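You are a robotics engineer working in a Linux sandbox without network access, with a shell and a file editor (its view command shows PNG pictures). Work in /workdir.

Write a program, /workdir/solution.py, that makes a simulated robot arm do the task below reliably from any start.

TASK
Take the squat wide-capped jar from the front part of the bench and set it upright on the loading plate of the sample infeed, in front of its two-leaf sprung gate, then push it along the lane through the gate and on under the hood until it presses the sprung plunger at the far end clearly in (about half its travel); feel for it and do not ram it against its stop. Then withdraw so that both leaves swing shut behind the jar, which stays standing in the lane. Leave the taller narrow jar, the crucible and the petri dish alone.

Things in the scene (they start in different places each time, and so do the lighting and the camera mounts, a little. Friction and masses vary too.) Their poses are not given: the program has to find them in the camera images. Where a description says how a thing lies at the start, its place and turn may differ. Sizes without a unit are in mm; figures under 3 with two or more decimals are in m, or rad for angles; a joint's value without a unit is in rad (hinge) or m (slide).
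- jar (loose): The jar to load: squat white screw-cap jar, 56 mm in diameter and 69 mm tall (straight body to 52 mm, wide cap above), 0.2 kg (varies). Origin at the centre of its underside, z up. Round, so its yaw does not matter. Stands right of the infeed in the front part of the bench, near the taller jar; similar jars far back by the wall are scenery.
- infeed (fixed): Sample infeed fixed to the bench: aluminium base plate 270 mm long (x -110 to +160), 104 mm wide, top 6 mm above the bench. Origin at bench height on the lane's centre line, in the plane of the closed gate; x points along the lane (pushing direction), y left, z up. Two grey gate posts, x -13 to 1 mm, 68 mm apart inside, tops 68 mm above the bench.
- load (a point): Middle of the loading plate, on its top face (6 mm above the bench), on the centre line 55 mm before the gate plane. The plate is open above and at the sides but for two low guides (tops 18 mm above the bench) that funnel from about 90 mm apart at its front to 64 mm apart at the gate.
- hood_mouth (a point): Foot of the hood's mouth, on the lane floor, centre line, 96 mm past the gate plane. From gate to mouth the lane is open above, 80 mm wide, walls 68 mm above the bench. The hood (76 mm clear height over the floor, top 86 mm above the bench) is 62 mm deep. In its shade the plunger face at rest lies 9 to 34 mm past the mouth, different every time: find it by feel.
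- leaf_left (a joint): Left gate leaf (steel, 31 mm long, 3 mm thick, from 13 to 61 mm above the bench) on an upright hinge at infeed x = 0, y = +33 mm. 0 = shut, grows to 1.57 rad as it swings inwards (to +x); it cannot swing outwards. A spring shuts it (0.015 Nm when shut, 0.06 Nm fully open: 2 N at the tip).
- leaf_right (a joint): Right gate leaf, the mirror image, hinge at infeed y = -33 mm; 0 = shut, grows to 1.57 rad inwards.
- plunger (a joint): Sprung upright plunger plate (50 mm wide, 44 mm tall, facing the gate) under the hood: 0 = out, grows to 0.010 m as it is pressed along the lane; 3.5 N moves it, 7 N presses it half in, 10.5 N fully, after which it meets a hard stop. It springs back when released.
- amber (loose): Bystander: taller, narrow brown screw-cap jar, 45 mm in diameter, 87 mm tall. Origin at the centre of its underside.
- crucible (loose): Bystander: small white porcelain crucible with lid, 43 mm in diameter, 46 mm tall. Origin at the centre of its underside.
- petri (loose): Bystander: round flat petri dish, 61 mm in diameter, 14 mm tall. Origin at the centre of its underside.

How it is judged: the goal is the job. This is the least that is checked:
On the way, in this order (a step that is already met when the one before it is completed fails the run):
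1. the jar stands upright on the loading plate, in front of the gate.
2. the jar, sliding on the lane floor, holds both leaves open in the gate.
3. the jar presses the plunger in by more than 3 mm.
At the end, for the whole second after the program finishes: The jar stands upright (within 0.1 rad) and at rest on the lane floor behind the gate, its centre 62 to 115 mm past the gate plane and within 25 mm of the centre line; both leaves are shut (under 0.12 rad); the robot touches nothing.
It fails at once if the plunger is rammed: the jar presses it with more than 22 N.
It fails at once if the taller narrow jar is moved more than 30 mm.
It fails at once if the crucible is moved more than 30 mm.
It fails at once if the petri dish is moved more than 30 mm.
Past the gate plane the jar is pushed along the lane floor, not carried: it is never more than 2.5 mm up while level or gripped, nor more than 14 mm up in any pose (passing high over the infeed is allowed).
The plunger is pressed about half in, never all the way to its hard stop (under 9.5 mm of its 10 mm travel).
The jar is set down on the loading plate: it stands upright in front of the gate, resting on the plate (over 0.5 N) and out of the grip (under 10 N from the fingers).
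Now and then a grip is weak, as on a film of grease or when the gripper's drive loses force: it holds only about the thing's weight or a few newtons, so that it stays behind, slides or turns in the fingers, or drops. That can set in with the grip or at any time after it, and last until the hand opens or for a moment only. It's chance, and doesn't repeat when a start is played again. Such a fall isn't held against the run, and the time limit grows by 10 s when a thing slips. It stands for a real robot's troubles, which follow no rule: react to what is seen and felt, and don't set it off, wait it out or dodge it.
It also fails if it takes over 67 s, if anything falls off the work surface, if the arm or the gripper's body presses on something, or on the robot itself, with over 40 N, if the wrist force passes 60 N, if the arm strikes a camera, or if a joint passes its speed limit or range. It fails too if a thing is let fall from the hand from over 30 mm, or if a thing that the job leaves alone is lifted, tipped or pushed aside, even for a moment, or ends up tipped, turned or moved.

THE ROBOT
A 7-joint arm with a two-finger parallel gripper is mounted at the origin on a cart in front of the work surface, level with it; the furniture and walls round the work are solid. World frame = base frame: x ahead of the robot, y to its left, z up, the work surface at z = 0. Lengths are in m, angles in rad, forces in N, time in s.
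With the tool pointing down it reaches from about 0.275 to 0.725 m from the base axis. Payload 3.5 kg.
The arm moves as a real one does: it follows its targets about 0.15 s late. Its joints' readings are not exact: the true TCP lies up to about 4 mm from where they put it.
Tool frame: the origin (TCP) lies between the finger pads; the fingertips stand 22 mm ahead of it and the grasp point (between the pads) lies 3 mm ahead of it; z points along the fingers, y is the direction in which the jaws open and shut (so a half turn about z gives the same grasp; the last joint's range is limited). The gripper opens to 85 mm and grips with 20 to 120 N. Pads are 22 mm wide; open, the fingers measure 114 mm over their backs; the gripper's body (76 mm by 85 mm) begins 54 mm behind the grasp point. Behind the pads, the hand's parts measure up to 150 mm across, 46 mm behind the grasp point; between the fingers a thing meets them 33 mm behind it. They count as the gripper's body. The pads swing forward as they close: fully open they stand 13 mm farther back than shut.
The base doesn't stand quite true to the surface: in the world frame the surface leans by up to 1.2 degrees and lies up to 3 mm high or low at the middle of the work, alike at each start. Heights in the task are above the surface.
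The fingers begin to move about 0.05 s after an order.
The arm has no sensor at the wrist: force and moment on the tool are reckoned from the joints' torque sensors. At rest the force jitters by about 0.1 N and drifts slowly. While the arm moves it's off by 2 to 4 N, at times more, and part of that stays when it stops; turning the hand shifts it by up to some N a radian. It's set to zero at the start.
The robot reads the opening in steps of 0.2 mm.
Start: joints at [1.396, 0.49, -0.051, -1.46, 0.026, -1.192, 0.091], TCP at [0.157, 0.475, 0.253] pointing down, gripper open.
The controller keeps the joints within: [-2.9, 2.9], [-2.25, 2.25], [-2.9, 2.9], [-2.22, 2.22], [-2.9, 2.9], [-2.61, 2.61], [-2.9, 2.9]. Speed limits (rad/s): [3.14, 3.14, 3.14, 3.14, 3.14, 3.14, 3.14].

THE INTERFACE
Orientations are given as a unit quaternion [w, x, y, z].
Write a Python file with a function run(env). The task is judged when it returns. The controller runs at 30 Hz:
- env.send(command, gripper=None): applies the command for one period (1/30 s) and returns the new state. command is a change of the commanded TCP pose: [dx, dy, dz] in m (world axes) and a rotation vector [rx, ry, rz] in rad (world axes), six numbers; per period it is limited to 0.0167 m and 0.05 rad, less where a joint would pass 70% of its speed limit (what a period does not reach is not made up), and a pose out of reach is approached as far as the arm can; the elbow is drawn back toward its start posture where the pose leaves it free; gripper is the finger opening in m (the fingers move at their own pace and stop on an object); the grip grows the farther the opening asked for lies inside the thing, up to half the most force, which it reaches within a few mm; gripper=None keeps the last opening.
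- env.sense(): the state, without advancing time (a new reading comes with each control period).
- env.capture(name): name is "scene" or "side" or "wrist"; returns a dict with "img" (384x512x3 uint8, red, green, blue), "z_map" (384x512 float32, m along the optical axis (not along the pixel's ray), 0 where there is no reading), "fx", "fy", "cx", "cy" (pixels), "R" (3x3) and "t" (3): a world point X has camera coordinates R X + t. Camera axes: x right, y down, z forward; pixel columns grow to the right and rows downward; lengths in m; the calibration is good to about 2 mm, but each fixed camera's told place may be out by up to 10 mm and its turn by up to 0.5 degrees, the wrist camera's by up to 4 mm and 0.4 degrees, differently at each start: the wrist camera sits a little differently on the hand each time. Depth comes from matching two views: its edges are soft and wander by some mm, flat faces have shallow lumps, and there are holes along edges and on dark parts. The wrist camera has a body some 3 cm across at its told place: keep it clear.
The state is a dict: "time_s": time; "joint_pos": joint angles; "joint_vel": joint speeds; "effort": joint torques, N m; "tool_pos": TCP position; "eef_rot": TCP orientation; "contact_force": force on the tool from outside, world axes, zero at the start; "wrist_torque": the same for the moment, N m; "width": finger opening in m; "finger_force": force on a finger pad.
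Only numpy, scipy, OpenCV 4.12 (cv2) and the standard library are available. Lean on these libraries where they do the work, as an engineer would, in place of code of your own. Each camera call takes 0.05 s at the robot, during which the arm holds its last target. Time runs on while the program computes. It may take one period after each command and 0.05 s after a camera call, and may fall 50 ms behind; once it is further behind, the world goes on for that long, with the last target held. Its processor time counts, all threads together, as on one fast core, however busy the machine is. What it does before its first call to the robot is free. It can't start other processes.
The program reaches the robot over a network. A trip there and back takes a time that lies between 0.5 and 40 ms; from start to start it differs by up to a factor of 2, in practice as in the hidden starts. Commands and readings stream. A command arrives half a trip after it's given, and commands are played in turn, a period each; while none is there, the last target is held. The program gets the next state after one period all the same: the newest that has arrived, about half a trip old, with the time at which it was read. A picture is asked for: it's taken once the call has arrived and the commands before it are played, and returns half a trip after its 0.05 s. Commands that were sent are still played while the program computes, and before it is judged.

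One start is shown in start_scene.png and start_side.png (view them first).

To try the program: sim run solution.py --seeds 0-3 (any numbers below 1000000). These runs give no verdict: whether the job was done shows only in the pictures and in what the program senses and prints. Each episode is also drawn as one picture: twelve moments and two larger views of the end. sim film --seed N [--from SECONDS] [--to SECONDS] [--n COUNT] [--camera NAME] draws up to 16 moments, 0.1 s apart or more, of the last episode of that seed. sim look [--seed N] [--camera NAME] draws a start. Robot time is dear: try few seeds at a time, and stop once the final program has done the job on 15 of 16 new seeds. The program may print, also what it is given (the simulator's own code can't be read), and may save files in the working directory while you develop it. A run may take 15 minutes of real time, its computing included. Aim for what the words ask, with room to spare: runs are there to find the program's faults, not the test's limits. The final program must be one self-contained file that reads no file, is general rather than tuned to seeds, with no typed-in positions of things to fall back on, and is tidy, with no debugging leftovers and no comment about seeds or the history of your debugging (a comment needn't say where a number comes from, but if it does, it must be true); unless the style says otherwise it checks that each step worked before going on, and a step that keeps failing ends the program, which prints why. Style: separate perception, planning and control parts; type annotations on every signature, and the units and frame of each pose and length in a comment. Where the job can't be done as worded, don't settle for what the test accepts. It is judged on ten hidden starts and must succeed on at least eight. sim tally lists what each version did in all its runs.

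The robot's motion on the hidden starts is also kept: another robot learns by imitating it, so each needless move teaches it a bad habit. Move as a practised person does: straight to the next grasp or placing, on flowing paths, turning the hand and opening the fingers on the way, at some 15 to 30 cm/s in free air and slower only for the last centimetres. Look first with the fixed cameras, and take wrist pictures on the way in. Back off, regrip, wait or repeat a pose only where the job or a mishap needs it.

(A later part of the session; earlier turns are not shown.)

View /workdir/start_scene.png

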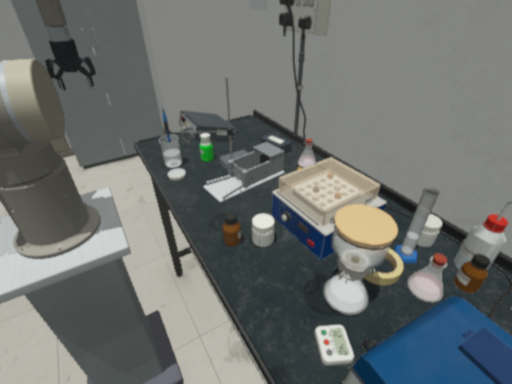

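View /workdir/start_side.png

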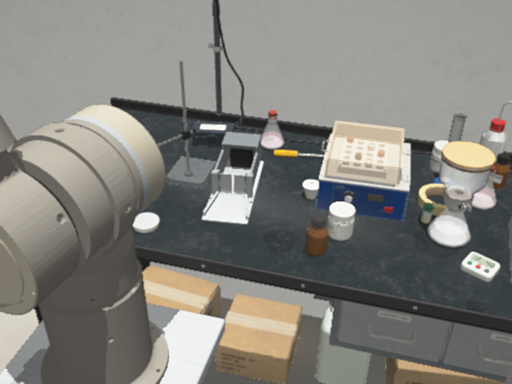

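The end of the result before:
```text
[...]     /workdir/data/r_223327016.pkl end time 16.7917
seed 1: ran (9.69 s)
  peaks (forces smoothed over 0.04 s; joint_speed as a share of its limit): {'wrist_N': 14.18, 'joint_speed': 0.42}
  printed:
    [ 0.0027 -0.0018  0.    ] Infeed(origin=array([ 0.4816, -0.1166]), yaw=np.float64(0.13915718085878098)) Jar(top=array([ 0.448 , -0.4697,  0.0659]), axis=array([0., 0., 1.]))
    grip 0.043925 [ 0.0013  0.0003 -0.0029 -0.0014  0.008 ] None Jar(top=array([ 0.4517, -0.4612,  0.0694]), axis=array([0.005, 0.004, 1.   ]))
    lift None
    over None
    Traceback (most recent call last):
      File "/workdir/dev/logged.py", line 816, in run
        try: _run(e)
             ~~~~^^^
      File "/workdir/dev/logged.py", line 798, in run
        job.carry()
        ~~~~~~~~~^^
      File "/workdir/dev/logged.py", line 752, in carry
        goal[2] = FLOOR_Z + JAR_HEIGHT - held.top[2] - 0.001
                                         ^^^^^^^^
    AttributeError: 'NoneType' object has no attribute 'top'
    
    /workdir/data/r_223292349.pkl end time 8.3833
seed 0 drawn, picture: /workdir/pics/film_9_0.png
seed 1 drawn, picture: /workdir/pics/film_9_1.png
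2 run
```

```bash
cd /workdir; cat > dev/show.py <<'E'
import sys,pickle,numpy as np,cv2
np.set_printoptions(precision=1,suppress=True,linewidth=200,floatmode='fixed')
log,caps=pickle.load(open(sys.argv[1],'rb'));t0,t1,k=float(sys.argv[2]),float(sys.argv[3]),int(sys.argv[4])
cmd=log[0][0]['tool_pos']+np.cumsum([c[:3] for _,c,_ in log],0);pp=None
for i,(s,c,g) in enumerate(log):
    v=0 if i==0 else np.linalg.norm(s['tool_pos']-log[i-1][0]['tool_pos'])/max(s['time_s']-log[i-1][0]['time_s'],1e-3)
    if t0<=s['time_s']<=t1 and i%k==0: print('%.2f'%s['time_s'],s['tool_pos']*1000,(s['tool_pos']-cmd[i])*1000,'v%3.0f'%(v*1000),s['contact_force'],'w%.1f g%.0f ff%.1f j4 %.2f'%(s['width']*1000,g*1000,s['finger_force'],s['joint_pos'][3]))
ims=[]
for n,c,s in caps[2:]:
    im=c['img'][...,::-1].copy();cv2.putText(im,'%.2f'%s['time_s'],(5,20),0,.7,(0,255,255),2);ims.append(im)
while len(ims)%4: ims.append(ims[0]*0)
cv2.imwrite('pics/c.png',np.vstack([np.hstack(ims[i:i+4]) for i in range(0,len(ims),4)]))
E
python3 dev/show.py data/r_223292349.pkl 3 8.4 3;  cp pics/c.png pics/c1.png; python3 dev/show.py data/r_223327016.pkl 0 10.5 3;python3 dev/show.py data/r_223327016.pkl 10.5 16 1
```

View /workdir/pics/c.png

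View /workdir/pics/film_9_1.png

```text
3.03 [ 427.4 -112.7  238.0] [-9.4 40.8  7.9] v240 [-1.9  1.8 -0.2] w85.0 g85 ff0.0 j4 -1.56
3.13 [ 433.9 -137.7  236.2] [-7.3 42.3  9.0] v265 [-2.5  1.8  0.1] w85.0 g85 ff0.0 j4 -1.52
3.23 [ 439.3 -163.3  233.6] [-5.1 43.3 10.2] v263 [-2.4  1.0 -0.5] w85.0 g85 ff0.0 j4 -1.48
3.33 [ 443.1 -189.9  230.1] [-3.4 43.3 11.1] v271 [-4.7  1.4 -0.3] w85.0 g85 ff0.0 j4 -1.45
3.43 [ 445.9 -216.4  226.0] [-1.7 43.4 11.8] v270 [-2.4  1.5  0.3] w85.0 g85 ff0.0 j4 -1.41
3.53 [ 447.5 -243.0  221.3] [-0.1 43.4 12.4] v271 [-1.6  2.2 -1.6] w85.0 g85 ff0.0 j4 -1.37
3.63 [ 448.1 -269.5  216.2] [ 0.5 43.5 12.6] v271 [-3.0  0.4 -1.0] w85.0 g85 ff0.0 j4 -1.34
3.73 [ 448.1 -296.0  210.9] [ 0.6 43.5 12.5] v271 [-2.6  1.8 -1.0] w85.0 g85 ff0.0 j4 -1.30
3.83 [ 448.1 -322.5  205.5] [ 0.6 43.6 12.4] v271 [-3.8  1.6 -1.1] w85.0 g85 ff0.0 j4 -1.25
3.93 [ 448.0 -349.1  200.1] [ 0.6 43.4 12.2] v271 [-1.9  1.6  0.7] w85.0 g85 ff0.0 j4 -1.20
4.03 [ 447.9 -375.5  194.6] [ 0.5 39.1 12.8] v268 [-4.2  2.5 -0.7] w85.0 g85 ff0.0 j4 -1.14
4.13 [ 447.7 -400.0  188.8] [ 0.3 33.3 16.7] v243 [-2.8 -0.2  0.1] w85.0 g85 ff0.0 j4 -1.09
4.23 [ 447.7 -421.1  180.9] [ 0.3 26.7 22.1] v218 [-3.1  0.3 -0.5] w85.0 g85 ff0.0 j4 -1.04
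4.33 [ 447.3 -438.1  169.5] [-0.0 20.3 28.6] v198 [-4.4  0.6  0.4] w85.0 g85 ff0.0 j4 -1.01
4.51 [ 445.7 -456.1  142.0] [-1.6  7.6 20.0] v158 [-3.3 -1.0 -2.5] w85.0 g85 ff0.0 j4 -0.98
4.61 [ 448.2 -460.9  133.7] [-0.8  3.6 32.3] v110 [-3.7  0.6  2.7] w85.0 g85 ff0.0 j4 -0.98
4.71 [ 450.6 -465.2  119.2] [-0.4 -1.8 39.8] v186 [-2.3  0.6 -0.4] w85.0 g85 ff0.0 j4 -0.99
4.81 [ 450.0 -463.2   97.2] [-1.6 -0.5 34.7] v234 [-11.3   7.9   3.4] w85.0 g85 ff0.0 j4 -1.02
4.91 [ 448.2 -460.6   77.3] [ -1.8   2.6 -12.9] v168 [-9.2  2.2 -2.7] w85.0 g44 ff0.0 j4 -1.05
5.01 [ 450.4 -460.1   82.5] [ 0.4  3.1 -7.7] v156 [-3.6  2.8 -1.0] w72.8 g44 ff0.0 j4 -1.05
5.11 [ 451.2 -463.8   92.2] [ 1.2 -0.6  1.9] v 67 [-2.5  0.8  1.7] w58.6 g44 ff0.0 j4 -1.04
5.21 [ 450.9 -464.1   93.5] [ 0.9 -0.9  3.2] v 11 [-1.7  1.8  1.1] w44.6 g44 ff0.0 j4 -1.04
5.31 [ 451.3 -463.8   94.0] [ 1.3 -0.6  3.7] v 15 [-2.4  1.8  1.1] w43.9 g44 ff0.0 j4 -1.04
5.41 [ 452.4 -462.6   94.3] [2.4 0.6 4.0] v 15 [-2.3  1.2  1.5] w43.9 g44 ff0.0 j4 -1.04
5.51 [ 452.1 -462.3   94.3] [2.1 0.9 4.0] v  7 [-2.7  0.8  1.3] w43.9 g44 ff0.0 j4 -1.04
5.61 [ 451.5 -462.6   94.5] [1.5 0.6 4.1] v  6 [-3.0  0.9  1.2] w43.9 g44 ff0.0 j4 -1.05
5.71 [ 451.2 -462.6   94.5] [1.2 0.6 4.2] v  2 [-3.1  0.8  1.2] w43.9 g44 ff0.0 j4 -1.05
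5.81 [ 451.2 -462.7   94.5] [1.2 0.5 4.2] v  2 [-3.1  0.5  1.3] w43.9 g44 ff0.0 j4 -1.05
5.91 [ 451.2 -462.8   94.6] [1.2 0.4 4.2] v  1 [-3.2  0.7  1.3] w43.9 g44 ff0.0 j4 -1.05
6.08 [ 451.3 -462.9   94.6] [1.4 0.1 0.8] v  1 [-3.4  0.7  1.3] w43.9 g44 ff0.0 j4 -1.05
6.17 [ 451.5 -462.9   95.9] [ 3.4 -3.7 -5.4] v 23 [-3.7  0.3  0.3] w43.9 g44 ff0.0 j4 -1.06
6.28 [ 450.1 -461.3  101.2] [  6.8 -12.0  -4.2] v 72 [-4.0  0.4 -0.6] w43.9 g44 ff0.0 j4 -1.06
6.38 [ 446.6 -455.4  107.4] [ 11.1 -23.0   1.4] v106 [-3.8 -1.0 -0.3] w43.9 g44 ff0.0 j4 -1.09
6.55 [ 438.1 -435.0  111.5] [ 12.0 -22.4   5.1] v 96 [-0.4  1.1  0.3] w43.9 g44 ff0.0 j4 -1.18
6.65 [ 432.1 -423.6  111.4] [ 15.3 -30.8   4.6] v161 [-1.3  0.2  0.6] w43.9 g44 ff0.0 j4 -1.23
6.75 [ 423.9 -404.6  111.7] [ 16.4 -31.7   4.5] v218 [-2.6 -0.3 -0.4] w43.9 g44 ff0.0 j4 -1.31
6.85 [ 414.9 -385.1  112.7] [ 16.7 -32.1   5.1] v214 [-2.6  1.4 -0.7] w43.9 g44 ff0.0 j4 -1.38
6.95 [ 406.0 -365.4  113.5] [ 16.2 -32.6   5.4] v218 [-2.3  0.9  1.2] w43.9 g44 ff0.0 j4 -1.45
7.05 [ 397.2 -345.5  114.1] [ 13.8 -33.6   5.6] v219 [-1.4 -0.7 -1.2] w43.9 g44 ff0.0 j4 -1.52
7.15 [ 389.8 -324.9  114.7] [ 10.6 -34.6   5.7] v218 [-3.0  0.2 -0.3] w43.9 g44 ff0.0 j4 -1.59
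7.25 [ 384.4 -303.8  115.2] [  7.0 -35.3   5.8] v219 [-4.2  0.1 -0.6] w43.9 g44 ff0.0 j4 -1.64
7.35 [ 381.4 -282.1  115.8] [  3.1 -35.6   5.9] v219 [-3.2 -0.8  0.2] w43.9 g44 ff0.0 j4 -1.69
7.45 [ 380.7 -260.3  116.3] [ -0.8 -35.4   6.0] v219 [-4.6  1.0 -0.5] w43.9 g44 ff0.0 j4 -1.73
7.55 [ 382.6 -238.5  116.8] [ -4.6 -34.8   6.1] v219 [-3.5 -0.0 -0.3] w43.9 g44 ff0.0 j4 -1.76
7.65 [ 386.9 -217.0  117.3] [ -8.0 -33.8   6.1] v219 [-2.2 -1.0  0.0] w43.9 g44 ff0.0 j4 -1.78
7.75 [ 393.4 -196.1  117.7] [-11.0 -32.8   6.2] v219 [-2.1 -0.5  1.3] w43.9 g44 ff0.0 j4 -1.80
7.85 [ 401.8 -175.9  118.1] [-11.9 -31.7   6.2] v219 [-3.0  0.7  0.1] w43.9 g44 ff0.0 j4 -1.80
7.95 [ 410.1 -155.9  118.3] [-10.6 -25.7   7.0] v213 [-2.0 -0.7  0.8] w43.9 g44 ff0.0 j4 -1.80
8.05 [ 419.0 -139.2  119.1] [ -5.4 -16.9  13.3] v172 [-3.3  0.9  1.0] w43.9 g44 ff0.0 j4 -1.79
8.15 [ 424.0 -128.1  116.4] [-1.9 -9.2 22.0] v106 [-2.5  2.1  1.8] w43.9 g44 ff0.0 j4 -1.79
8.25 [ 428.3 -123.1  107.9] [ 2.3 -4.6 31.1] v120 [-3.7  1.9  1.2] w43.9 g44 ff0.0 j4 -1.79
0.23 [155.8 474.4 249.1] [-0.6  1.8 -0.7] v  0 [-0.1 -0.3  0.1] w85.4 g85 ff0.0 j4 -1.46
0.33 [155.9 474.6 249.3] [-3.4  8.2 -1.9] v  8 [-0.4 -0.3 -0.2] w85.0 g85 ff0.0 j4 -1.46
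0.42 [157.6 471.4 252.1] [-7.4 15.8  0.4] v 73 [-0.9  0.6 -0.3] w85.0 g85 ff0.0 j4 -1.47
0.53 [162.9 461.9 254.5] [-10.8  21.7   2.9] v124 [-1.1  0.3 -0.8] w85.0 g85 ff0.0 j4 -1.50
0.62 [170.3 448.9 255.7] [-14.7  28.9   4.3] v166 [-0.2  0.1 -0.1] w85.0 g85 ff0.0 j4 -1.53
0.72 [180.2 431.6 255.8] [-16.8  32.8   5.0] v216 [ 0.2  1.5 -1.1] w85.0 g85 ff0.0 j4 -1.56
0.82 [192.0 411.3 255.7] [-17.2  33.6   5.3] v240 [0.5 0.8 0.5] w85.0 g85 ff0.0 j4 -1.60
0.93 [204.0 390.3 255.4] [-17.2  33.7   5.6] v242 [ 1.2  0.0 -0.8] w85.0 g85 ff0.0 j4 -1.63
1.02 [216.0 369.3 255.0] [-17.2  33.8   5.8] v243 [ 2.1  0.6 -0.1] w85.0 g85 ff0.0 j4 -1.66
1.12 [228.1 348.2 254.4] [-17.2  33.8   5.7] v243 [ 1.3  0.4 -0.6] w85.0 g85 ff0.0 j4 -1.69
1.23 [240.1 327.1 253.7] [-17.2  33.8   5.5] v243 [ 2.1 -1.0 -0.6] w85.0 g85 ff0.0 j4 -1.71
1.32 [252.2 306.0 253.1] [-17.1  33.8   5.4] v243 [ 0.8 -0.3  0.2] w85.0 g85 ff0.0 j4 -1.73
1.43 [264.2 284.9 252.6] [-17.2  33.8   5.5] v243 [ 1.9  0.4 -0.6] w85.0 g85 ff0.0 j4 -1.75
1.52 [276.2 263.9 252.1] [-17.2  33.8   5.5] v243 [ 1.8 -0.8  0.6] w85.0 g85 ff0.0 j4 -1.76
1.62 [288.1 242.8 251.5] [-17.3  33.8   5.5] v242 [ 3.0 -0.1 -0.6] w85.0 g85 ff0.0 j4 -1.77
1.73 [300.1 221.9 251.3] [-17.3  33.9   5.8] v241 [ 2.0 -0.6 -1.4] w85.0 g85 ff0.0 j4 -1.78
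1.82 [312.2 200.9 251.5] [-17.2  34.0   6.6] v243 [ 3.7 -1.4  0.3] w85.0 g85 ff0.0 j4 -1.78
1.93 [323.1 179.0 250.1] [-18.4  33.2   5.7] v245 [ 3.5 -1.5 -1.5] w85.0 g85 ff0.0 j4 -1.78
2.02 [335.4 158.2 249.4] [-18.2  33.5   5.5] v242 [ 3.0 -0.6 -2.0] w85.0 g85 ff0.0 j4 -1.77
2.12 [347.5 137.3 248.9] [-18.1  33.7   5.6] v242 [ 2.0 -1.8 -2.3] w85.0 g85 ff0.0 j4 -1.76
2.23 [359.4 116.3 248.3] [-18.2  33.7   5.6] v242 [ 1.3 -2.5 -0.8] w85.0 g85 ff0.0 j4 -1.74
2.33 [371.3  95.3 247.7] [-18.3  33.8   5.5] v242 [ 3.1 -3.1 -0.8] w85.0 g85 ff0.0 j4 -1.72
2.42 [383.3  74.3 247.1] [-18.1  34.1   5.6] v242 [ 2.8 -3.0 -0.3] w85.0 g85 ff0.0 j4 -1.70
2.52 [395.2  52.5 246.7] [-16.8  34.5   6.4] v253 [ 3.4 -3.3  0.3] w85.0 g85 ff0.0 j4 -1.68
2.62 [406.3  30.2 245.8] [-14.8  35.4   7.5] v246 [ 3.2 -3.5 -1.0] w85.0 g85 ff0.0 j4 -1.65
2.79 [421.8  -7.7 242.7] [-6.8 22.1 12.3] v247 [ 4.0 -5.1 -0.1] w85.0 g85 ff0.0 j4 -1.61
2.89 [426.3 -21.9 240.0] [-7.9 33.6  9.3] v130 [ 3.8 -2.1  0.4] w85.0 g85 ff0.0 j4 -1.60
2.99 [430.9 -42.1 236.2] [-7.5 39.3  7.7] v236 [ 2.9 -3.2 -1.5] w85.0 g85 ff0.0 j4 -1.58
3.09 [436.4 -66.9 234.5] [-4.6 40.8  9.9] v260 [ 3.3 -3.9 -0.7] w85.0 g85 ff0.0 j4 -1.56
3.19 [439.9 -92.7 231.4] [-2.0 41.4 12.0] v264 [ 3.5 -5.0  0.1] w85.0 g85 ff0.0 j4 -1.54
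3.29 [ 441.6 -119.0  226.9] [ 0.4 41.8 13.4] v266 [ 3.1 -4.6 -0.2] w85.0 g85 ff0.0 j4 -1.52
3.39 [ 441.2 -144.9  221.4] [ 2.3 42.4 14.4] v264 [ 2.4 -4.8 -0.2] w85.0 g85 ff0.0 j4 -1.51
3.49 [ 440.2 -170.8  215.1] [ 4.9 42.8 15.1] v267 [ 1.7 -3.7 -0.2] w85.0 g85 ff0.0 j4 -1.49
3.59 [ 437.3 -197.2  208.3] [ 5.8 41.7 15.4] v275 [ 3.6 -4.2 -1.1] w85.0 g85 ff0.0 j4 -1.48
3.69 [ 433.5 -223.2  201.2] [ 5.1 36.3 17.2] v268 [ 2.4 -5.1 -0.9] w85.0 g85 ff0.0 j4 -1.46
3.79 [ 430.0 -246.4  193.4] [ 4.3 30.0 21.8] v236 [ 2.9 -6.4  0.0] w85.0 g85 ff0.0 j4 -1.45
3.89 [ 427.3 -265.7  183.0] [ 3.5 23.3 27.1] v215 [ 3.4 -5.7  0.3] w85.0 g85 ff0.0 j4 -1.44
3.99 [ 424.8 -281.0  169.2] [ 2.4 16.1 31.6] v204 [ 1.7 -5.1  1.0] w85.0 g85 ff0.0 j4 -1.44
4.16 [ 422.7 -295.3  145.2] [ 0.2  6.1 26.5] v118 [ 2.8 -4.9 -0.8] w85.0 g85 ff0.0 j4 -1.44
4.26 [ 424.5 -299.4  133.6] [-2.5  4.4 37.2] v150 [ 4.7 -6.5  0.6] w85.0 g85 ff0.0 j4 -1.45
4.36 [ 426.9 -302.7  114.7] [-4.0  2.3 38.9] v211 [ 1.9 -6.5 -1.6] w85.0 g85 ff0.0 j4 -1.46
4.46 [ 430.5 -303.7   92.9] [-0.7  1.0 32.0] v218 [ 4.3 -6.2 -0.1] w85.0 g85 ff0.0 j4 -1.46
4.56 [ 432.1 -303.9   74.5] [ 0.9  0.6 22.5] v167 [ 3.3 -5.4 -1.1] w85.0 g85 ff0.0 j4 -1.47
4.66 [ 432.2 -303.8   62.0] [ 0.9  0.5 17.9] v104 [ 1.9 -5.7 -1.2] w85.0 g85 ff0.0 j4 -1.48
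4.76 [ 432.8 -304.2   53.9] [ 1.5 -0.1 16.6] v 77 [ 3.3 -6.0 -1.1] w85.0 g85 ff0.0 j4 -1.49
4.86 [ 433.0 -304.1   46.3] [ 1.7 -0.0 10.8] v 73 [ 2.9 -6.3 -1.1] w85.0 g44 ff0.0 j4 -1.49
4.96 [ 432.5 -303.6   41.5] [1.2 0.4 5.9] v 34 [ 2.3 -5.1 -1.9] w77.2 g44 ff0.0 j4 -1.50
5.06 [ 432.6 -304.0   40.4] [1.3 0.1 4.8] v  8 [ 2.8 -5.7 -0.8] w63.4 g44 ff0.0 j4 -1.50
5.22 [ 433.0 -304.6   40.2] [ 1.7 -0.5  3.7] v  8 [ 2.0 -5.5 10.8] w53.4 g44 ff63.7 j4 -1.50
5.33 [ 433.0 -304.6   40.2] [ 1.7 -0.3 -1.6] v  2 [ 2.6 -6.9  4.4] w53.4 g44 ff63.5 j4 -1.50
5.42 [ 432.0 -303.5   41.5] [-0.4  0.5  7.9] v 35 [ 2.2 -6.7 -3.8] w53.4 g44 ff63.2 j4 -1.51
5.59 [ 433.4 -303.8   42.7] [  1.7   0.2 -38.8] v 76 [ 2.6 -6.2 -6.1] w53.4 g44 ff63.2 j4 -1.51
5.69 [ 427.3 -299.0   58.6] [ -4.2  -2.9 -69.8] v289 [ 0.7 -5.4 -8.1] w53.4 g44 ff63.3 j4 -1.51
5.79 [ 430.5 -299.2  101.4] [ -1.6 -14.5 -38.3] v461 [ 3.0 -6.0 -2.2] w53.4 g44 ff63.3 j4 -1.49
5.89 [ 434.6 -292.9  133.5] [  1.9 -24.7 -12.0] v246 [ 3.8 -7.0 -0.5] w53.4 g44 ff63.3 j4 -1.48
5.99 [ 435.4 -278.9  145.5] [  1.7 -31.7  -1.2] v181 [ 3.1 -5.4 -1.1] w53.4 g44 ff63.3 j4 -1.50
6.09 [ 434.4 -259.0  148.9] [ -0.2 -33.2   1.7] v213 [ 2.8 -4.7 -4.8] w53.4 g44 ff63.3 j4 -1.53
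6.19 [ 435.1 -238.0  150.3] [ -0.4 -33.6   2.5] v212 [ 3.8 -6.7 -2.5] w53.4 g44 ff63.3 j4 -1.56
6.29 [ 436.0 -216.6  151.2] [ -0.4 -33.6   2.8] v213 [ 3.5 -4.7 -2.6] w53.4 g44 ff63.3 j4 -1.60
6.39 [ 436.9 -195.3  151.9] [ -0.4 -33.7   3.0] v213 [ 3.7 -6.2 -2.7] w53.4 g44 ff63.3 j4 -1.63
6.49 [ 437.8 -174.1  152.6] [ -0.5 -33.8   3.1] v211 [ 2.7 -5.3 -2.1] w53.4 g44 ff63.3 j4 -1.65
6.59 [ 438.6 -153.1  153.3] [ -0.7 -34.3   3.3] v209 [ 3.1 -4.9 -2.3] w53.4 g44 ff63.3 j4 -1.68
6.69 [ 439.2 -132.4  154.1] [ -0.9 -34.9   3.8] v206 [ 3.9 -4.0 -3.4] w53.4 g44 ff63.3 j4 -1.70
6.79 [ 440.2 -111.4  154.7] [ -0.7 -31.5   8.4] v213 [ 1.7 -4.8 -2.5] w53.4 g44 ff63.3 j4 -1.72
6.89 [441.7 -91.6 153.2] [  0.3 -24.4  16.7] v187 [ 3.0 -3.3 -0.9] w53.4 g44 ff63.3 j4 -1.73
6.99 [443.1 -76.4 147.8] [  1.2 -17.8  27.4] v149 [ 2.2 -3.9 -2.4] w53.4 g44 ff63.3 j4 -1.75
7.09 [444.4 -65.8 135.9] [  2.3 -11.3  36.8] v176 [ 2.3 -3.2 -1.4] w53.4 g44 ff63.3 j4 -1.77
7.19 [444.7 -58.6 117.5] [ 2.6 -4.8 38.5] v208 [ 3.9 -2.6 -2.7] w53.4 g44 ff63.3 j4 -1.78
7.36 [443.4 -54.4  84.8] [ 1.1 -1.0 19.7] v189 [ 3.1 -4.4 -4.2] w53.4 g44 ff63.3 j4 -1.81
7.46 [443.2 -53.7  75.1] [ 0.9 -0.3 18.6] v 73 [ 3.6 -5.3 -3.1] w53.4 g44 ff63.3 j4 -1.81
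7.56 [444.7 -53.6  67.1] [ 2.4 -0.4 16.7] v 83 [ 4.4 -3.4 -2.1] w53.4 g44 ff63.3 j4 -1.82
7.66 [444.3 -53.2  59.4] [ 1.9 -0.1 14.0] v 74 [ 4.5 -3.6 -3.0] w53.4 g44 ff63.3 j4 -1.82
7.76 [444.0 -53.0  53.2] [ 1.6 -0.1 10.5] v 57 [ 4.5 -3.3 -3.2] w53.4 g44 ff63.3 j4 -1.82
7.86 [445.1 -53.5  50.5] [ 2.7 -0.5  8.5] v 37 [ 4.5 -2.8 23.5] w53.4 g44 ff64.3 j4 -1.82
7.96 [445.6 -53.9  50.2] [ 3.2 -1.0  8.3] v  4 [-1.8 -0.5 55.7] w53.4 g72 ff65.1 j4 -1.82
8.06 [444.3 -52.8  47.2] [1.9 0.2 5.2] v 74 [ 4.4 -3.3 -1.8] w61.6 g72 ff0.0 j4 -1.82
8.22 [443.7 -52.6  46.1] [2.9 0.2 4.0] v  4 [ 3.5 -4.0 -0.2] w71.9 g72 ff0.0 j4 -1.82
8.32 [443.8 -52.5  45.5] [ 9.6 -0.7  2.5] v 24 [ 4.3 -5.2  1.0] w71.9 g72 ff0.0 j4 -1.83
8.43 [439.1 -51.9  45.2] [17.2 -2.0  0.6] v 58 [ 3.8 -4.7  0.2] w71.9 g72 ff0.0 j4 -1.85
8.53 [430.4 -50.6  46.5] [22.4 -2.8  0.1] v106 [ 4.5 -4.9 -0.7] w71.9 g72 ff0.0 j4 -1.91
8.62 [417.2 -48.4  48.5] [17.7 -1.9  1.1] v143 [ 2.7 -5.3 -0.9] w71.9 g72 ff0.0 j4 -1.98
8.72 [405.3 -46.8  50.4] [ 8.7 -0.8  2.6] v103 [ 2.8 -4.4  0.4] w71.9 g72 ff0.0 j4 -2.04
8.82 [399.4 -46.0  51.5] [2.9 0.1 3.7] v 41 [ 3.0 -3.7 -0.7] w68.4 g8 ff0.0 j4 -2.07
8.93 [398.6 -45.8  51.9] [2.0 0.2 4.1] v  4 [ 3.6 -3.9  0.3] w54.1 g8 ff0.0 j4 -2.08
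9.03 [399.0 -45.9  52.0] [2.4 0.2 4.2] v  3 [ 3.0 -4.7  0.0] w38.9 g8 ff0.0 j4 -2.08
9.12 [398.7 -45.9  52.1] [2.1 0.1 4.3] v  5 [ 2.8 -4.7  0.1] w23.8 g8 ff0.0 j4 -2.08
9.22 [398.4 -45.9  52.3] [1.9 0.2 4.4] v  3 [ 2.8 -4.8  0.4] w9.1 g8 ff0.0 j4 -2.08
9.32 [398.2 -45.9  52.4] [-1.8  0.7  4.5] v  2 [ 3.0 -4.5  0.6] w8.1 g8 ff0.0 j4 -2.08
9.43 [398.7 -46.3  52.3] [-9.7  1.6  4.4] v 17 [ 1.6 -4.9  0.2] w8.1 g8 ff0.0 j4 -2.07
9.53 [404.8 -45.9  52.1] [-12.3   3.2   4.2] v 81 [ 2.5 -4.8 -0.1] w8.1 g8 ff1.4 j4 -2.05
9.62 [413.9 -47.2  52.1] [-12.0   3.3   4.1] v 93 [ 2.8 -4.7  0.2] w8.1 g8 ff0.2 j4 -2.03
9.72 [422.3 -48.9  51.9] [-12.3   3.1   3.9] v 84 [ 2.9 -6.0  0.1] w8.1 g8 ff0.2 j4 -2.00
9.82 [430.5 -50.5  51.8] [-12.9   2.9   3.8] v 79 [ 1.8 -4.5  0.4] w8.1 g8 ff0.9 j4 -1.97
9.93 [438.5 -52.3  51.8] [-13.6   2.5   3.7] v 87 [ 0.0 -4.5  2.9] w8.1 g8 ff1.5 j4 -1.95
10.03 [446.9 -54.3  51.9] [-14.0   1.9   3.7] v 89 [-2.8 -3.6 -0.7] w8.1 g8 ff1.9 j4 -1.92
10.12 [455.5 -56.0  51.9] [-14.1   1.7   3.7] v 91 [-1.0 -1.5 -0.2] w8.1 g8 ff2.2 j4 -1.89
10.22 [465.3 -56.9  52.1] [-13.1   2.3   3.8] v 97 [ 0.3 -4.2 -2.4] w8.1 g8 ff1.4 j4 -1.87
10.32 [474.9 -58.5  52.4] [-12.3   2.1   4.1] v 95 [ 1.7 -4.3 -0.3] w8.1 g8 ff0.7 j4 -1.84
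10.43 [483.7 -59.9  52.5] [-12.2   2.2   4.2] v 88 [ 1.7 -3.6 -0.2] w8.1 g8 ff0.7 j4 -1.81
10.53 [492.7 -61.2  52.6] [-12.0   2.3   4.2] v 93 [ 1.8 -3.4 -0.1] w8.1 g8 ff0.3 j4 -1.78
10.56 [495.6 -61.6  52.6] [-11.8   2.4   4.2] v 90 [ 2.4 -3.7  0.3] w8.1 g8 ff0.0 j4 -1.77
10.59 [498.6 -62.0  52.7] [-11.2   2.3   4.3] v 89 [ 3.2 -3.8  0.6] w8.1 g8 ff0.0 j4 -1.77
10.62 [501.2 -62.5  52.6] [-9.9  2.1  4.2] v 81 [-0.5 -4.9  1.7] w8.1 g8 ff0.7 j4 -1.76
10.66 [503.0 -63.0  52.3] [-9.2  1.8  3.9] v 55 [-2.0 -4.6  2.0] w8.1 g8 ff2.0 j4 -1.75
10.69 [504.9 -63.4  52.0] [-7.8  1.4  3.6] v 60 [-1.7 -3.9  0.8] w8.1 g8 ff2.0 j4 -1.74
10.72 [507.1 -63.8  51.9] [-6.1  1.1  3.4] v 67 [-1.5 -4.1  1.6] w8.1 g8 ff1.9 j4 -1.73
10.76 [509.1 -64.2  51.8] [-4.5  0.8  3.4] v 60 [-2.2 -4.1  1.1] w8.1 g8 ff1.8 j4 -1.73
10.79 [510.8 -64.4  51.9] [-3.3  0.7  3.5] v 53 [-1.4 -4.2  0.9] w8.1 g8 ff1.7 j4 -1.72
10.82 [512.1 -64.5  52.0] [-2.5  0.7  3.6] v 38 [-1.1 -4.2  1.2] w8.1 g8 ff1.6 j4 -1.72
10.86 [512.9 -64.6  52.1] [-2.1  0.6  3.7] v 26 [-1.3 -3.6  1.1] w8.1 g8 ff1.6 j4 -1.72
10.89 [513.6 -64.7  52.2] [-1.9  0.6  3.8] v 20 [-1.2 -3.7  1.0] w8.1 g8 ff1.6 j4 -1.72
10.93 [514.2 -64.7  52.3] [-1.7  0.7  3.9] v 20 [-0.8 -3.5  0.1] w8.1 g8 ff1.4 j4 -1.71
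10.96 [514.9 -64.8  52.5] [-1.4  0.7  4.0] v 22 [-0.1 -3.2 -0.3] w8.1 g8 ff1.4 j4 -1.71
10.99 [515.6 -64.8  52.6] [-1.3  0.7  4.1] v 19 [ 0.0 -3.3 -0.4] w8.1 g8 ff1.4 j4 -1.71
11.03 [516.2 -64.9  52.7] [-1.1  0.7  4.2] v 19 [ 0.3 -3.8 -0.4] w8.1 g8 ff1.2 j4 -1.71
11.06 [516.9 -65.0  52.8] [-0.9  0.7  4.3] v 21 [ 0.8 -3.9 -0.1] w8.1 g8 ff1.2 j4 -1.71
11.09 [517.5 -65.1  52.8] [-0.7  0.7  4.4] v 19 [ 0.3 -4.0 -0.4] w8.1 g8 ff1.2 j4 -1.71
11.12 [518.0 -65.2  52.9] [-0.6  0.7  4.4] v 16 [ 0.1 -4.2 -0.4] w8.1 g8 ff1.2 j4 -1.70
11.16 [518.5 -65.2  52.9] [-0.6  0.7  4.4] v 14 [-0.1 -4.1 -0.7] w8.1 g8 ff1.2 j4 -1.70
11.19 [519.0 -65.3  52.8] [-0.6  0.6  4.4] v 14 [ 0.1 -4.3 -0.6] w8.1 g8 ff1.2 j4 -1.70
11.22 [519.4 -65.4  52.8] [-0.6  0.6  4.4] v 14 [ 0.1 -4.4 -0.6] w8.1 g8 ff1.2 j4 -1.70
11.26 [519.9 -65.5  52.8] [-0.7  0.6  4.4] v 13 [-0.4 -4.6 -0.5] w8.1 g8 ff1.2 j4 -1.70
11.29 [520.3 -65.6  52.8] [-0.7  0.6  4.3] v 13 [-0.7 -4.6 -0.7] w8.1 g8 ff1.2 j4 -1.70
11.32 [520.7 -65.7  52.7] [-0.7  0.6  4.3] v 13 [-0.6 -4.7 -1.0] w8.1 g8 ff1.2 j4 -1.70
11.36 [521.1 -65.8  52.7] [-0.8  0.6  4.3] v 13 [-0.8 -4.3 -0.9] w8.1 g8 ff1.2 j4 -1.69
11.39 [521.6 -65.8  52.7] [-0.8  0.6  4.2] v 13 [-0.6 -4.2 -0.6] w8.1 g8 ff1.2 j4 -1.69
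11.43 [522.0 -65.9  52.7] [-0.8  0.6  4.2] v 13 [-0.3 -4.3 -1.0] w8.1 g8 ff1.2 j4 -1.69
11.46 [522.5 -66.0  52.7] [-0.8  0.6  4.2] v 14 [-0.0 -4.4 -1.0] w8.1 g8 ff1.2 j4 -1.69
11.49 [522.9 -66.1  52.7] [-0.8  0.6  4.2] v 14 [-0.4 -4.1 -1.1] w8.1 g8 ff1.2 j4 -1.69
11.53 [523.3 -66.2  52.7] [-0.8  0.6  4.2] v 14 [-0.2 -4.0 -0.8] w8.1 g8 ff1.2 j4 -1.69
11.56 [523.8 -66.2  52.7] [-0.9  0.6  4.2] v 14 [-0.1 -3.8 -0.7] w8.1 g8 ff1.2 j4 -1.69
11.59 [524.3 -66.3  52.6] [-0.9  0.6  4.2] v 14 [ 0.1 -3.7 -0.5] w8.1 g8 ff1.2 j4 -1.68
11.62 [524.7 -66.4  52.6] [-0.9  0.6  4.2] v 14 [-0.2 -3.7 -0.4] w8.1 g8 ff1.2 j4 -1.68
11.66 [525.2 -66.5  52.6] [-0.9  0.6  4.2] v 14 [-0.0 -3.8 -0.3] w8.1 g8 ff1.2 j4 -1.68
11.69 [525.6 -66.5  52.6] [-0.9  0.6  4.2] v 14 [ 0.2 -4.0 -0.3] w8.1 g8 ff1.2 j4 -1.68
11.72 [526.1 -66.6  52.6] [-0.9  0.6  4.2] v 14 [ 0.8 -4.0 -0.3] w8.1 g8 ff1.2 j4 -1.68
11.76 [526.5 -66.7  52.6] [-0.9  0.6  4.2] v 14 [ 0.4 -4.4 -0.0] w8.1 g8 ff1.2 j4 -1.68
11.79 [527.0 -66.8  52.6] [-0.9  0.6  4.2] v 14 [ 0.9 -4.1 -0.5] w8.1 g8 ff1.2 j4 -1.68
11.82 [527.5 -66.8  52.6] [-0.9  0.6  4.2] v 14 [ 1.0 -4.0 -0.5] w8.1 g8 ff1.2 j4 -1.68
11.86 [527.9 -66.9  52.7] [-0.9  0.6  4.2] v 14 [ 1.0 -4.1 -0.7] w8.1 g8 ff1.2 j4 -1.67
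11.89 [528.4 -67.0  52.7] [-0.9  0.6  4.2] v 14 [ 1.5 -4.2 -0.7] w8.1 g8 ff1.2 j4 -1.67
11.93 [528.8 -67.1  52.7] [-0.9  0.6  4.2] v 14 [ 1.7 -3.9 -0.5] w8.1 g8 ff1.2 j4 -1.67
11.96 [529.3 -67.1  52.7] [-0.9  0.6  4.2] v 14 [ 2.0 -3.9 -0.8] w8.1 g8 ff1.2 j4 -1.67
11.99 [529.8 -67.2  52.7] [-0.9  0.6  4.2] v 14 [ 1.8 -4.1 -0.9] w8.1 g8 ff1.2 j4 -1.67
12.03 [530.2 -67.3  52.7] [-0.9  0.6  4.1] v 14 [ 1.4 -4.8 -1.0] w8.1 g8 ff1.2 j4 -1.67
12.06 [530.7 -67.4  52.7] [-0.9  0.5  4.2] v 16 [ 2.0 -5.3 -1.4] w8.1 g8 ff1.0 j4 -1.67
12.09 [531.3 -67.7  52.7] [-0.8  0.4  4.2] v 18 [ 2.3 -5.4 -0.9] w8.1 g8 ff0.7 j4 -1.66
12.12 [531.7 -67.9  52.8] [-0.7  0.2  4.3] v 16 [ 2.3 -5.6 -0.8] w8.1 g8 ff0.7 j4 -1.66
12.16 [532.3 -67.9  52.8] [-0.6  0.3  4.3] v 17 [ 3.1 -4.6 -0.9] w8.1 g8 ff0.2 j4 -1.66
12.19 [533.1 -67.8  52.9] [-0.3  0.5  4.3] v 23 [ 3.7 -4.4 -1.4] w8.1 g8 ff0.1 j4 -1.66
12.22 [533.6 -67.7  52.9] [-0.3  0.7  4.4] v 16 [ 3.2 -4.0 -1.0] w8.1 g8 ff0.1 j4 -1.66
12.26 [534.0 -67.6  52.9] [-0.3  0.8  4.3] v 14 [ 2.7 -3.8 -0.8] w8.1 g8 ff0.1 j4 -1.66
12.29 [534.4 -67.7  52.8] [-0.4  0.8  4.3] v 12 [ 2.5 -3.6 -0.7] w8.1 g8 ff0.1 j4 -1.66
12.32 [534.8 -67.8  52.8] [-0.5  0.7  4.3] v 11 [ 2.3 -3.3 -0.4] w8.1 g8 ff0.2 j4 -1.65
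12.36 [535.1 -68.0  52.8] [-0.6  0.7  4.3] v 12 [ 2.3 -3.5  0.0] w8.1 g8 ff0.2 j4 -1.65
12.39 [535.5 -68.1  52.8] [-0.6  0.7  4.3] v 12 [ 2.0 -3.8  0.1] w8.1 g8 ff0.2 j4 -1.65
12.43 [535.9 -68.2  52.8] [-0.7  0.6  4.2] v 13 [ 2.1 -3.8 -0.3] w8.1 g8 ff0.2 j4 -1.65
12.46 [536.4 -68.3  52.8] [-0.7  0.6  4.2] v 13 [ 2.2 -3.7 -0.2] w8.1 g8 ff0.2 j4 -1.65
12.49 [536.8 -68.4  52.8] [-0.7  0.6  4.2] v 13 [ 3.1 -3.7  0.1] w8.1 g8 ff0.2 j4 -1.65
12.53 [537.3 -68.4  52.8] [-0.7  0.6  4.2] v 13 [ 3.0 -3.8 -0.1] w8.1 g8 ff0.2 j4 -1.65
12.56 [537.7 -68.5  52.8] [-0.8  0.6  4.2] v 14 [ 2.9 -3.6 -0.0] w8.1 g8 ff0.2 j4 -1.64
12.59 [538.2 -68.6  52.7] [-0.8  0.6  4.2] v 14 [ 3.1 -3.4  0.1] w8.1 g8 ff0.2 j4 -1.64
12.62 [538.6 -68.7  52.7] [-0.8  0.6  4.2] v 14 [ 2.9 -3.5 -0.1] w8.1 g8 ff0.2 j4 -1.64
12.66 [539.0 -68.7  52.7] [-0.8  0.6  4.2] v 14 [ 3.3 -3.6  0.1] w8.1 g8 ff0.2 j4 -1.64
12.69 [539.5 -68.8  52.7] [-0.8  0.6  4.2] v 14 [ 2.9 -3.6 -0.0] w8.1 g8 ff0.2 j4 -1.64
12.72 [539.9 -68.9  52.7] [-0.8  0.6  4.2] v 14 [ 3.1 -3.5  0.0] w8.1 g8 ff0.2 j4 -1.64
12.76 [540.4 -69.0  52.7] [-0.8  0.6  4.2] v 14 [ 3.2 -3.2  0.3] w8.1 g8 ff0.2 j4 -1.64
12.79 [540.8 -69.0  52.7] [-0.9  0.6  4.2] v 14 [ 3.6 -3.0 -0.1] w8.1 g8 ff0.2 j4 -1.63
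12.82 [541.3 -69.1  52.7] [-0.9  0.6  4.2] v 14 [ 3.8 -3.3  0.2] w8.1 g8 ff0.2 j4 -1.63
12.86 [541.7 -69.2  52.7] [-0.9  0.6  4.2] v 14 [ 3.6 -3.6  0.3] w8.1 g8 ff0.2 j4 -1.63
12.89 [542.2 -69.3  52.7] [-0.9  0.6  4.2] v 14 [ 3.5 -3.7  0.3] w8.1 g8 ff0.2 j4 -1.63
12.93 [542.7 -69.3  52.7] [-0.9  0.6  4.1] v 14 [ 3.6 -4.1  0.2] w8.1 g8 ff0.2 j4 -1.63
12.96 [543.1 -69.4  52.7] [-0.9  0.6  4.1] v 14 [ 3.6 -4.3  0.4] w8.1 g8 ff0.2 j4 -1.63
12.99 [543.6 -69.5  52.7] [-0.9  0.6  4.1] v 14 [ 3.5 -4.4  0.3] w8.1 g8 ff0.2 j4 -1.63
13.03 [544.0 -69.6  52.7] [-0.9  0.6  4.1] v 14 [ 3.6 -4.5  0.4] w8.1 g8 ff0.2 j4 -1.62
13.06 [544.5 -69.6  52.7] [-0.9  0.6  4.1] v 14 [ 4.0 -4.3  0.5] w8.1 g8 ff0.2 j4 -1.62
13.09 [544.9 -69.7  52.7] [-0.9  0.6  4.1] v 14 [ 3.9 -4.0  0.6] w8.1 g8 ff0.2 j4 -1.62
13.12 [545.4 -69.8  52.7] [-0.9  0.6  4.1] v 14 [ 3.6 -4.1  0.7] w8.1 g8 ff0.2 j4 -1.62
13.16 [545.9 -69.9  52.7] [-0.9  0.6  4.1] v 14 [ 3.8 -4.0  0.4] w8.1 g8 ff0.2 j4 -1.62
13.19 [546.3 -70.0  52.7] [-0.9  0.6  4.1] v 14 [ 3.6 -4.1  0.7] w8.1 g8 ff0.2 j4 -1.62
13.22 [546.8 -70.0  52.7] [-0.9  0.6  4.1] v 14 [ 3.5 -4.5  0.4] w8.1 g8 ff0.2 j4 -1.62
13.26 [547.2 -70.1  52.7] [-0.9  0.6  4.1] v 14 [ 3.1 -4.7 -0.1] w8.1 g8 ff0.2 j4 -1.61
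13.29 [547.7 -70.2  52.7] [-0.9  0.6  4.1] v 14 [ 3.0 -5.2 -0.0] w8.1 g8 ff0.1 j4 -1.61
13.32 [548.2 -70.3  52.7] [-0.9  0.6  4.1] v 14 [ 2.4 -5.2  0.3] w8.1 g8 ff0.1 j4 -1.61
13.36 [548.6 -70.3  52.7] [-0.9  0.6  4.1] v 14 [ 2.3 -5.0  0.4] w8.1 g8 ff0.1 j4 -1.61
13.39 [549.1 -70.4  52.7] [-0.9  0.6  4.1] v 14 [ 2.2 -4.9  0.3] w8.1 g8 ff0.1 j4 -1.61
13.43 [549.5 -70.5  52.7] [-0.9  0.6  4.1] v 14 [ 1.7 -4.2  0.2] w8.1 g8 ff0.1 j4 -1.61
13.46 [550.0 -70.6  52.7] [-0.9  0.6  4.1] v 14 [ 1.4 -4.2  0.2] w8.1 g8 ff0.1 j4 -1.61
13.49 [550.5 -70.6  52.7] [-0.9  0.6  4.1] v 14 [ 1.2 -4.1  0.2] w8.1 g8 ff0.1 j4 -1.60
13.53 [550.9 -70.7  52.7] [-0.9  0.6  4.1] v 14 [ 1.3 -3.8  0.5] w8.1 g8 ff0.1 j4 -1.60
13.56 [551.4 -70.8  52.7] [-0.9  0.6  4.1] v 14 [ 1.5 -4.0  0.0] w8.1 g8 ff0.1 j4 -1.60
13.59 [551.8 -70.9  52.8] [-0.9  0.6  4.1] v 14 [ 2.0 -4.4  0.2] w8.1 g8 ff0.1 j4 -1.60
13.62 [552.3 -71.0  52.8] [-0.9  0.6  4.1] v 14 [ 2.1 -4.9 -0.1] w8.1 g8 ff0.1 j4 -1.60
13.66 [552.8 -71.0  52.8] [-0.9  0.6  4.1] v 14 [ 1.9 -5.0 -0.2] w8.1 g8 ff0.1 j4 -1.60
13.69 [553.2 -71.1  52.8] [-0.9  0.6  4.1] v 14 [ 2.2 -4.8  0.0] w8.1 g8 ff0.1 j4 -1.60
13.72 [553.7 -71.2  52.8] [-0.9  0.6  4.1] v 14 [ 2.5 -4.7 -0.4] w8.1 g8 ff0.1 j4 -1.59
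13.76 [554.1 -71.3  52.8] [-0.9  0.6  4.1] v 14 [ 2.8 -4.7 -0.6] w8.1 g8 ff0.1 j4 -1.59
13.79 [554.5 -71.3  52.8] [-1.0  0.6  4.1] v 12 [ 2.0 -4.5 -0.3] w8.1 g8 ff0.6 j4 -1.59
13.82 [554.6 -71.4  52.7] [-1.3  0.6  4.0] v  5 [ 0.7 -4.2  0.6] w8.1 g8 ff1.1 j4 -1.59
13.86 [554.8 -71.5  52.6] [-1.6  0.6  3.9] v  5 [-0.7 -3.9  2.5] w8.1 g8 ff1.9 j4 -1.59
13.89 [554.9 -71.6  52.5] [-1.9  0.6  3.9] v  5 [-1.9 -3.2  3.4] w8.1 g8 ff2.4 j4 -1.59
13.93 [555.3 -71.7  52.5] [-2.1  0.5  3.9] v 12 [-2.5 -3.9  3.3] w8.1 g8 ff2.5 j4 -1.59
13.96 [555.8 -71.9  52.5] [-2.0  0.5  3.9] v 15 [-3.4 -3.6  3.4] w8.1 g8 ff2.7 j4 -1.59
13.99 [556.3 -72.0  52.5] [-2.0  0.5  3.9] v 15 [-3.6 -3.3  3.7] w8.1 g8 ff2.9 j4 -1.58
14.03 [556.8 -72.0  52.5] [-2.0  0.5  3.9] v 15 [-3.4 -3.3  3.1] w8.1 g8 ff3.0 j4 -1.58
14.06 [557.2 -72.1  52.5] [-2.0  0.5  3.9] v 12 [-4.0 -2.8  3.6] w8.1 g8 ff3.2 j4 -1.58
14.09 [557.5 -72.1  52.5] [-1.7  0.4  3.9] v 11 [-4.4 -3.1  4.1] w8.1 g8 ff3.4 j4 -1.58
14.12 [557.9 -72.2  52.5] [-1.3  0.3  3.9] v 11 [-4.5 -2.8  4.4] w8.1 g8 ff3.5 j4 -1.58
14.16 [558.2 -72.3  52.5] [-0.9  0.3  3.8] v 11 [-4.7 -2.9  4.8] w8.1 g8 ff3.7 j4 -1.58
14.19 [558.5 -72.4  52.5] [-0.7  0.2  3.8] v  9 [-4.9 -3.2  5.3] w8.1 g8 ff3.8 j4 -1.58
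14.22 [558.7 -72.4  52.5] [-0.5  0.1  3.8] v  6 [-5.3 -2.8  5.4] w8.1 g8 ff3.9 j4 -1.58
14.26 [558.8 -72.5  52.5] [-0.4  0.1  3.8] v  3 [-5.4 -2.9  5.5] w8.1 g8 ff3.9 j4 -1.58
14.29 [558.9 -72.5  52.5] [-0.3  0.1  3.8] v  1 [-5.5 -2.9  5.5] w8.1 g8 ff4.0 j4 -1.58
14.32 [558.9 -72.5  52.5] [-0.3  0.1  3.8] v  1 [-5.5 -2.9  5.6] w8.1 g8 ff4.0 j4 -1.58
14.36 [558.9 -72.5  52.5] [-0.3  0.1  3.8] v  1 [-5.6 -2.9  5.9] w8.1 g8 ff4.0 j4 -1.58
14.39 [558.9 -72.5  52.4] [-0.2  0.1  3.8] v  1 [-5.7 -3.0  6.2] w8.1 g8 ff4.1 j4 -1.58
14.43 [559.0 -72.5  52.4] [-0.2  0.1  3.8] v  1 [-5.7 -3.0  6.3] w8.1 g8 ff4.1 j4 -1.58
14.46 [559.0 -72.5  52.4] [-0.2  0.0  3.8] v  1 [-5.7 -3.1  6.4] w8.1 g8 ff4.1 j4 -1.58
14.49 [559.0 -72.5  52.4] [-0.2  0.0  3.8] v  1 [-5.7 -3.0  6.8] w8.1 g8 ff4.2 j4 -1.58
14.53 [559.1 -72.5  52.4] [-0.1  0.0  3.8] v  1 [-5.8 -3.1  7.0] w8.1 g8 ff4.2 j4 -1.58
14.56 [559.1 -72.5  52.4] [-0.1  0.0  3.8] v  1 [-6.0 -3.2  7.1] w8.1 g8 ff4.2 j4 -1.58
14.66 [559.2 -72.6  52.4] [ 0.4 -0.1  3.7] v  1 [-6.0 -3.1  7.3] w8.1 g8 ff4.3 j4 -1.58
14.69 [559.2 -72.6  52.4] [ 0.9 -0.2  3.7] v  1 [-6.0 -3.0  7.5] w8.1 g8 ff4.3 j4 -1.58
14.72 [559.2 -72.6  52.4] [ 1.4 -0.2  3.7] v  0 [-6.1 -3.1  7.5] w8.1 g8 ff4.3 j4 -1.58
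14.76 [559.2 -72.6  52.4] [ 2.3 -0.4  3.7] v  0 [-6.0 -3.2  7.5] w8.1 g8 ff4.3 j4 -1.58
14.79 [559.2 -72.6  52.4] [ 3.3 -0.5  3.7] v  0 [-5.9 -3.2  7.5] w8.1 g8 ff4.3 j4 -1.58
14.82 [559.1 -72.6  52.3] [ 4.1 -0.7  3.7] v  3 [-4.5 -3.1  7.6] w8.1 g8 ff3.7 j4 -1.58
14.86 [559.0 -72.5  52.2] [ 4.9 -0.8  3.5] v  7 [-2.9 -3.2  6.6] w8.1 g8 ff2.8 j4 -1.58
14.89 [558.7 -72.5  52.0] [ 5.6 -1.0  3.4] v 10 [-1.5 -3.5  5.7] w8.1 g8 ff2.4 j4 -1.58
14.93 [558.0 -72.6  51.9] [ 5.9 -1.2  3.3] v 20 [-1.3 -3.6  4.8] w8.1 g8 ff2.3 j4 -1.58
14.96 [557.2 -72.7  51.9] [ 5.5 -1.3  3.3] v 23 [-1.0 -3.3  4.6] w8.1 g8 ff2.1 j4 -1.58
14.99 [556.4 -72.6  51.8] [ 5.2 -1.4  3.2] v 24 [-0.8 -3.8  4.4] w8.1 g8 ff1.8 j4 -1.59
15.03 [555.6 -72.3  51.8] [ 4.9 -1.1  3.2] v 26 [-0.1 -3.9  3.5] w8.1 g8 ff1.6 j4 -1.59
15.06 [554.9 -71.8  51.8] [ 4.1 -0.6  3.2] v 28 [-0.1 -4.5  3.3] w8.1 g8 ff1.4 j4 -1.59
15.09 [554.4 -71.3  51.9] [ 3.6 -0.1  3.2] v 21 [ 2.3 -4.6  0.9] w8.1 g8 ff0.1 j4 -1.60
15.12 [554.1 -70.9  52.0] [3.3 0.2 3.4] v 14 [ 2.3 -4.3  0.8] w8.1 g8 ff0.0 j4 -1.60
15.16 [553.6 -70.8  52.2] [2.9 0.3 3.6] v 15 [ 1.8 -5.0  0.5] w8.1 g8 ff0.0 j4 -1.60
15.19 [553.3 -70.9  52.4] [2.6 0.3 3.8] v 11 [ 2.3 -4.8  1.1] w8.1 g8 ff0.0 j4 -1.60
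15.22 [553.1 -70.9  52.5] [2.3 0.2 3.9] v  8 [ 2.3 -5.1  1.1] w8.1 g8 ff0.0 j4 -1.60
15.26 [552.9 -71.0  52.6] [2.2 0.2 4.0] v  6 [ 2.2 -5.1  0.9] w8.1 g8 ff0.0 j4 -1.60
15.29 [552.8 -71.0  52.7] [2.1 0.2 4.1] v  3 [ 2.6 -5.1  0.9] w8.1 g8 ff0.0 j4 -1.60
15.39 [552.6 -70.9  52.7] [1.8 0.3 3.3] v  3 [ 2.4 -5.2  0.6] w8.1 g8 ff0.0 j4 -1.60
15.43 [552.5 -70.9  52.7] [1.7 0.3 2.4] v  3 [ 2.5 -5.3  0.6] w8.1 g8 ff0.0 j4 -1.60
15.46 [552.4 -70.9  52.7] [1.7 0.4 0.8] v  2 [ 2.3 -5.2  0.4] w8.1 g8 ff0.0 j4 -1.60
15.49 [552.4 -70.8  52.9] [ 1.7  0.5 -1.6] v  5 [ 2.0 -5.3  0.4] w8.1 g8 ff0.0 j4 -1.60
15.53 [552.6 -70.8  53.4] [ 1.9  0.6 -4.5] v 14 [ 2.5 -5.7 -0.3] w8.1 g8 ff0.0 j4 -1.60
15.56 [552.5 -70.7  54.2] [ 1.9  0.8 -7.7] v 25 [ 3.2 -5.9 -0.4] w8.1 g8 ff0.0 j4 -1.60
15.59 [551.9 -70.7  55.4] [  1.3   1.0 -11.2] v 42 [ 3.7 -5.6 -0.8] w8.1 g8 ff0.0 j4 -1.60
15.62 [551.1 -70.7  57.3] [  0.5   1.1 -14.9] v 60 [ 4.4 -4.8 -0.8] w8.1 g8 ff0.0 j4 -1.60
15.66 [550.2 -70.6  59.8] [ -0.2   1.3 -18.6] v 79 [ 5.0 -4.2 -1.9] w8.1 g8 ff0.0 j4 -1.60
15.69 [549.6 -70.7  63.1] [ -0.8   1.5 -22.3] v101 [ 4.5 -3.6 -1.3] w8.1 g8 ff0.0 j4 -1.60
15.72 [549.5 -70.8  67.4] [ -0.9   1.5 -25.2] v129 [ 4.8 -3.5 -1.3] w8.1 g8 ff0.0 j4 -1.60
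15.76 [549.7 -71.1  72.6] [ -0.4   1.4 -26.5] v158 [ 4.1 -3.4 -1.8] w8.1 g8 ff0.0 j4 -1.60
15.79 [550.1 -71.3  78.7] [  0.9   1.2 -26.3] v181 [ 2.9 -3.4 -1.9] w8.1 g8 ff0.0 j4 -1.60
15.82 [550.5 -71.5  85.2] [  2.7   0.9 -25.0] v195 [ 2.0 -4.7 -0.8] w8.1 g8 ff0.0 j4 -1.59
15.86 [550.8 -71.7  91.8] [  4.9   0.5 -22.9] v200 [ 2.1 -3.8  0.3] w8.1 g8 ff0.0 j4 -1.59
15.89 [550.8 -71.9  98.4] [  7.4   0.0 -20.4] v196 [ 2.9 -3.4  0.1] w8.1 g8 ff0.0 j4 -1.59
15.93 [550.3 -72.0 104.6] [ 10.0  -0.5 -17.7] v187 [ 3.8 -2.4 -0.7] w8.1 g8 ff0.0 j4 -1.58
15.96 [549.4 -72.0 110.3] [ 12.7  -1.0 -15.1] v173 [ 4.1 -3.6  0.7] w8.1 g8 ff0.0 j4 -1.58
15.99 [547.9 -71.9 115.4] [ 15.3  -1.5 -12.7] v159 [ 3.2 -3.9  0.4] w8.1 g8 ff0.0 j4 -1.58
```

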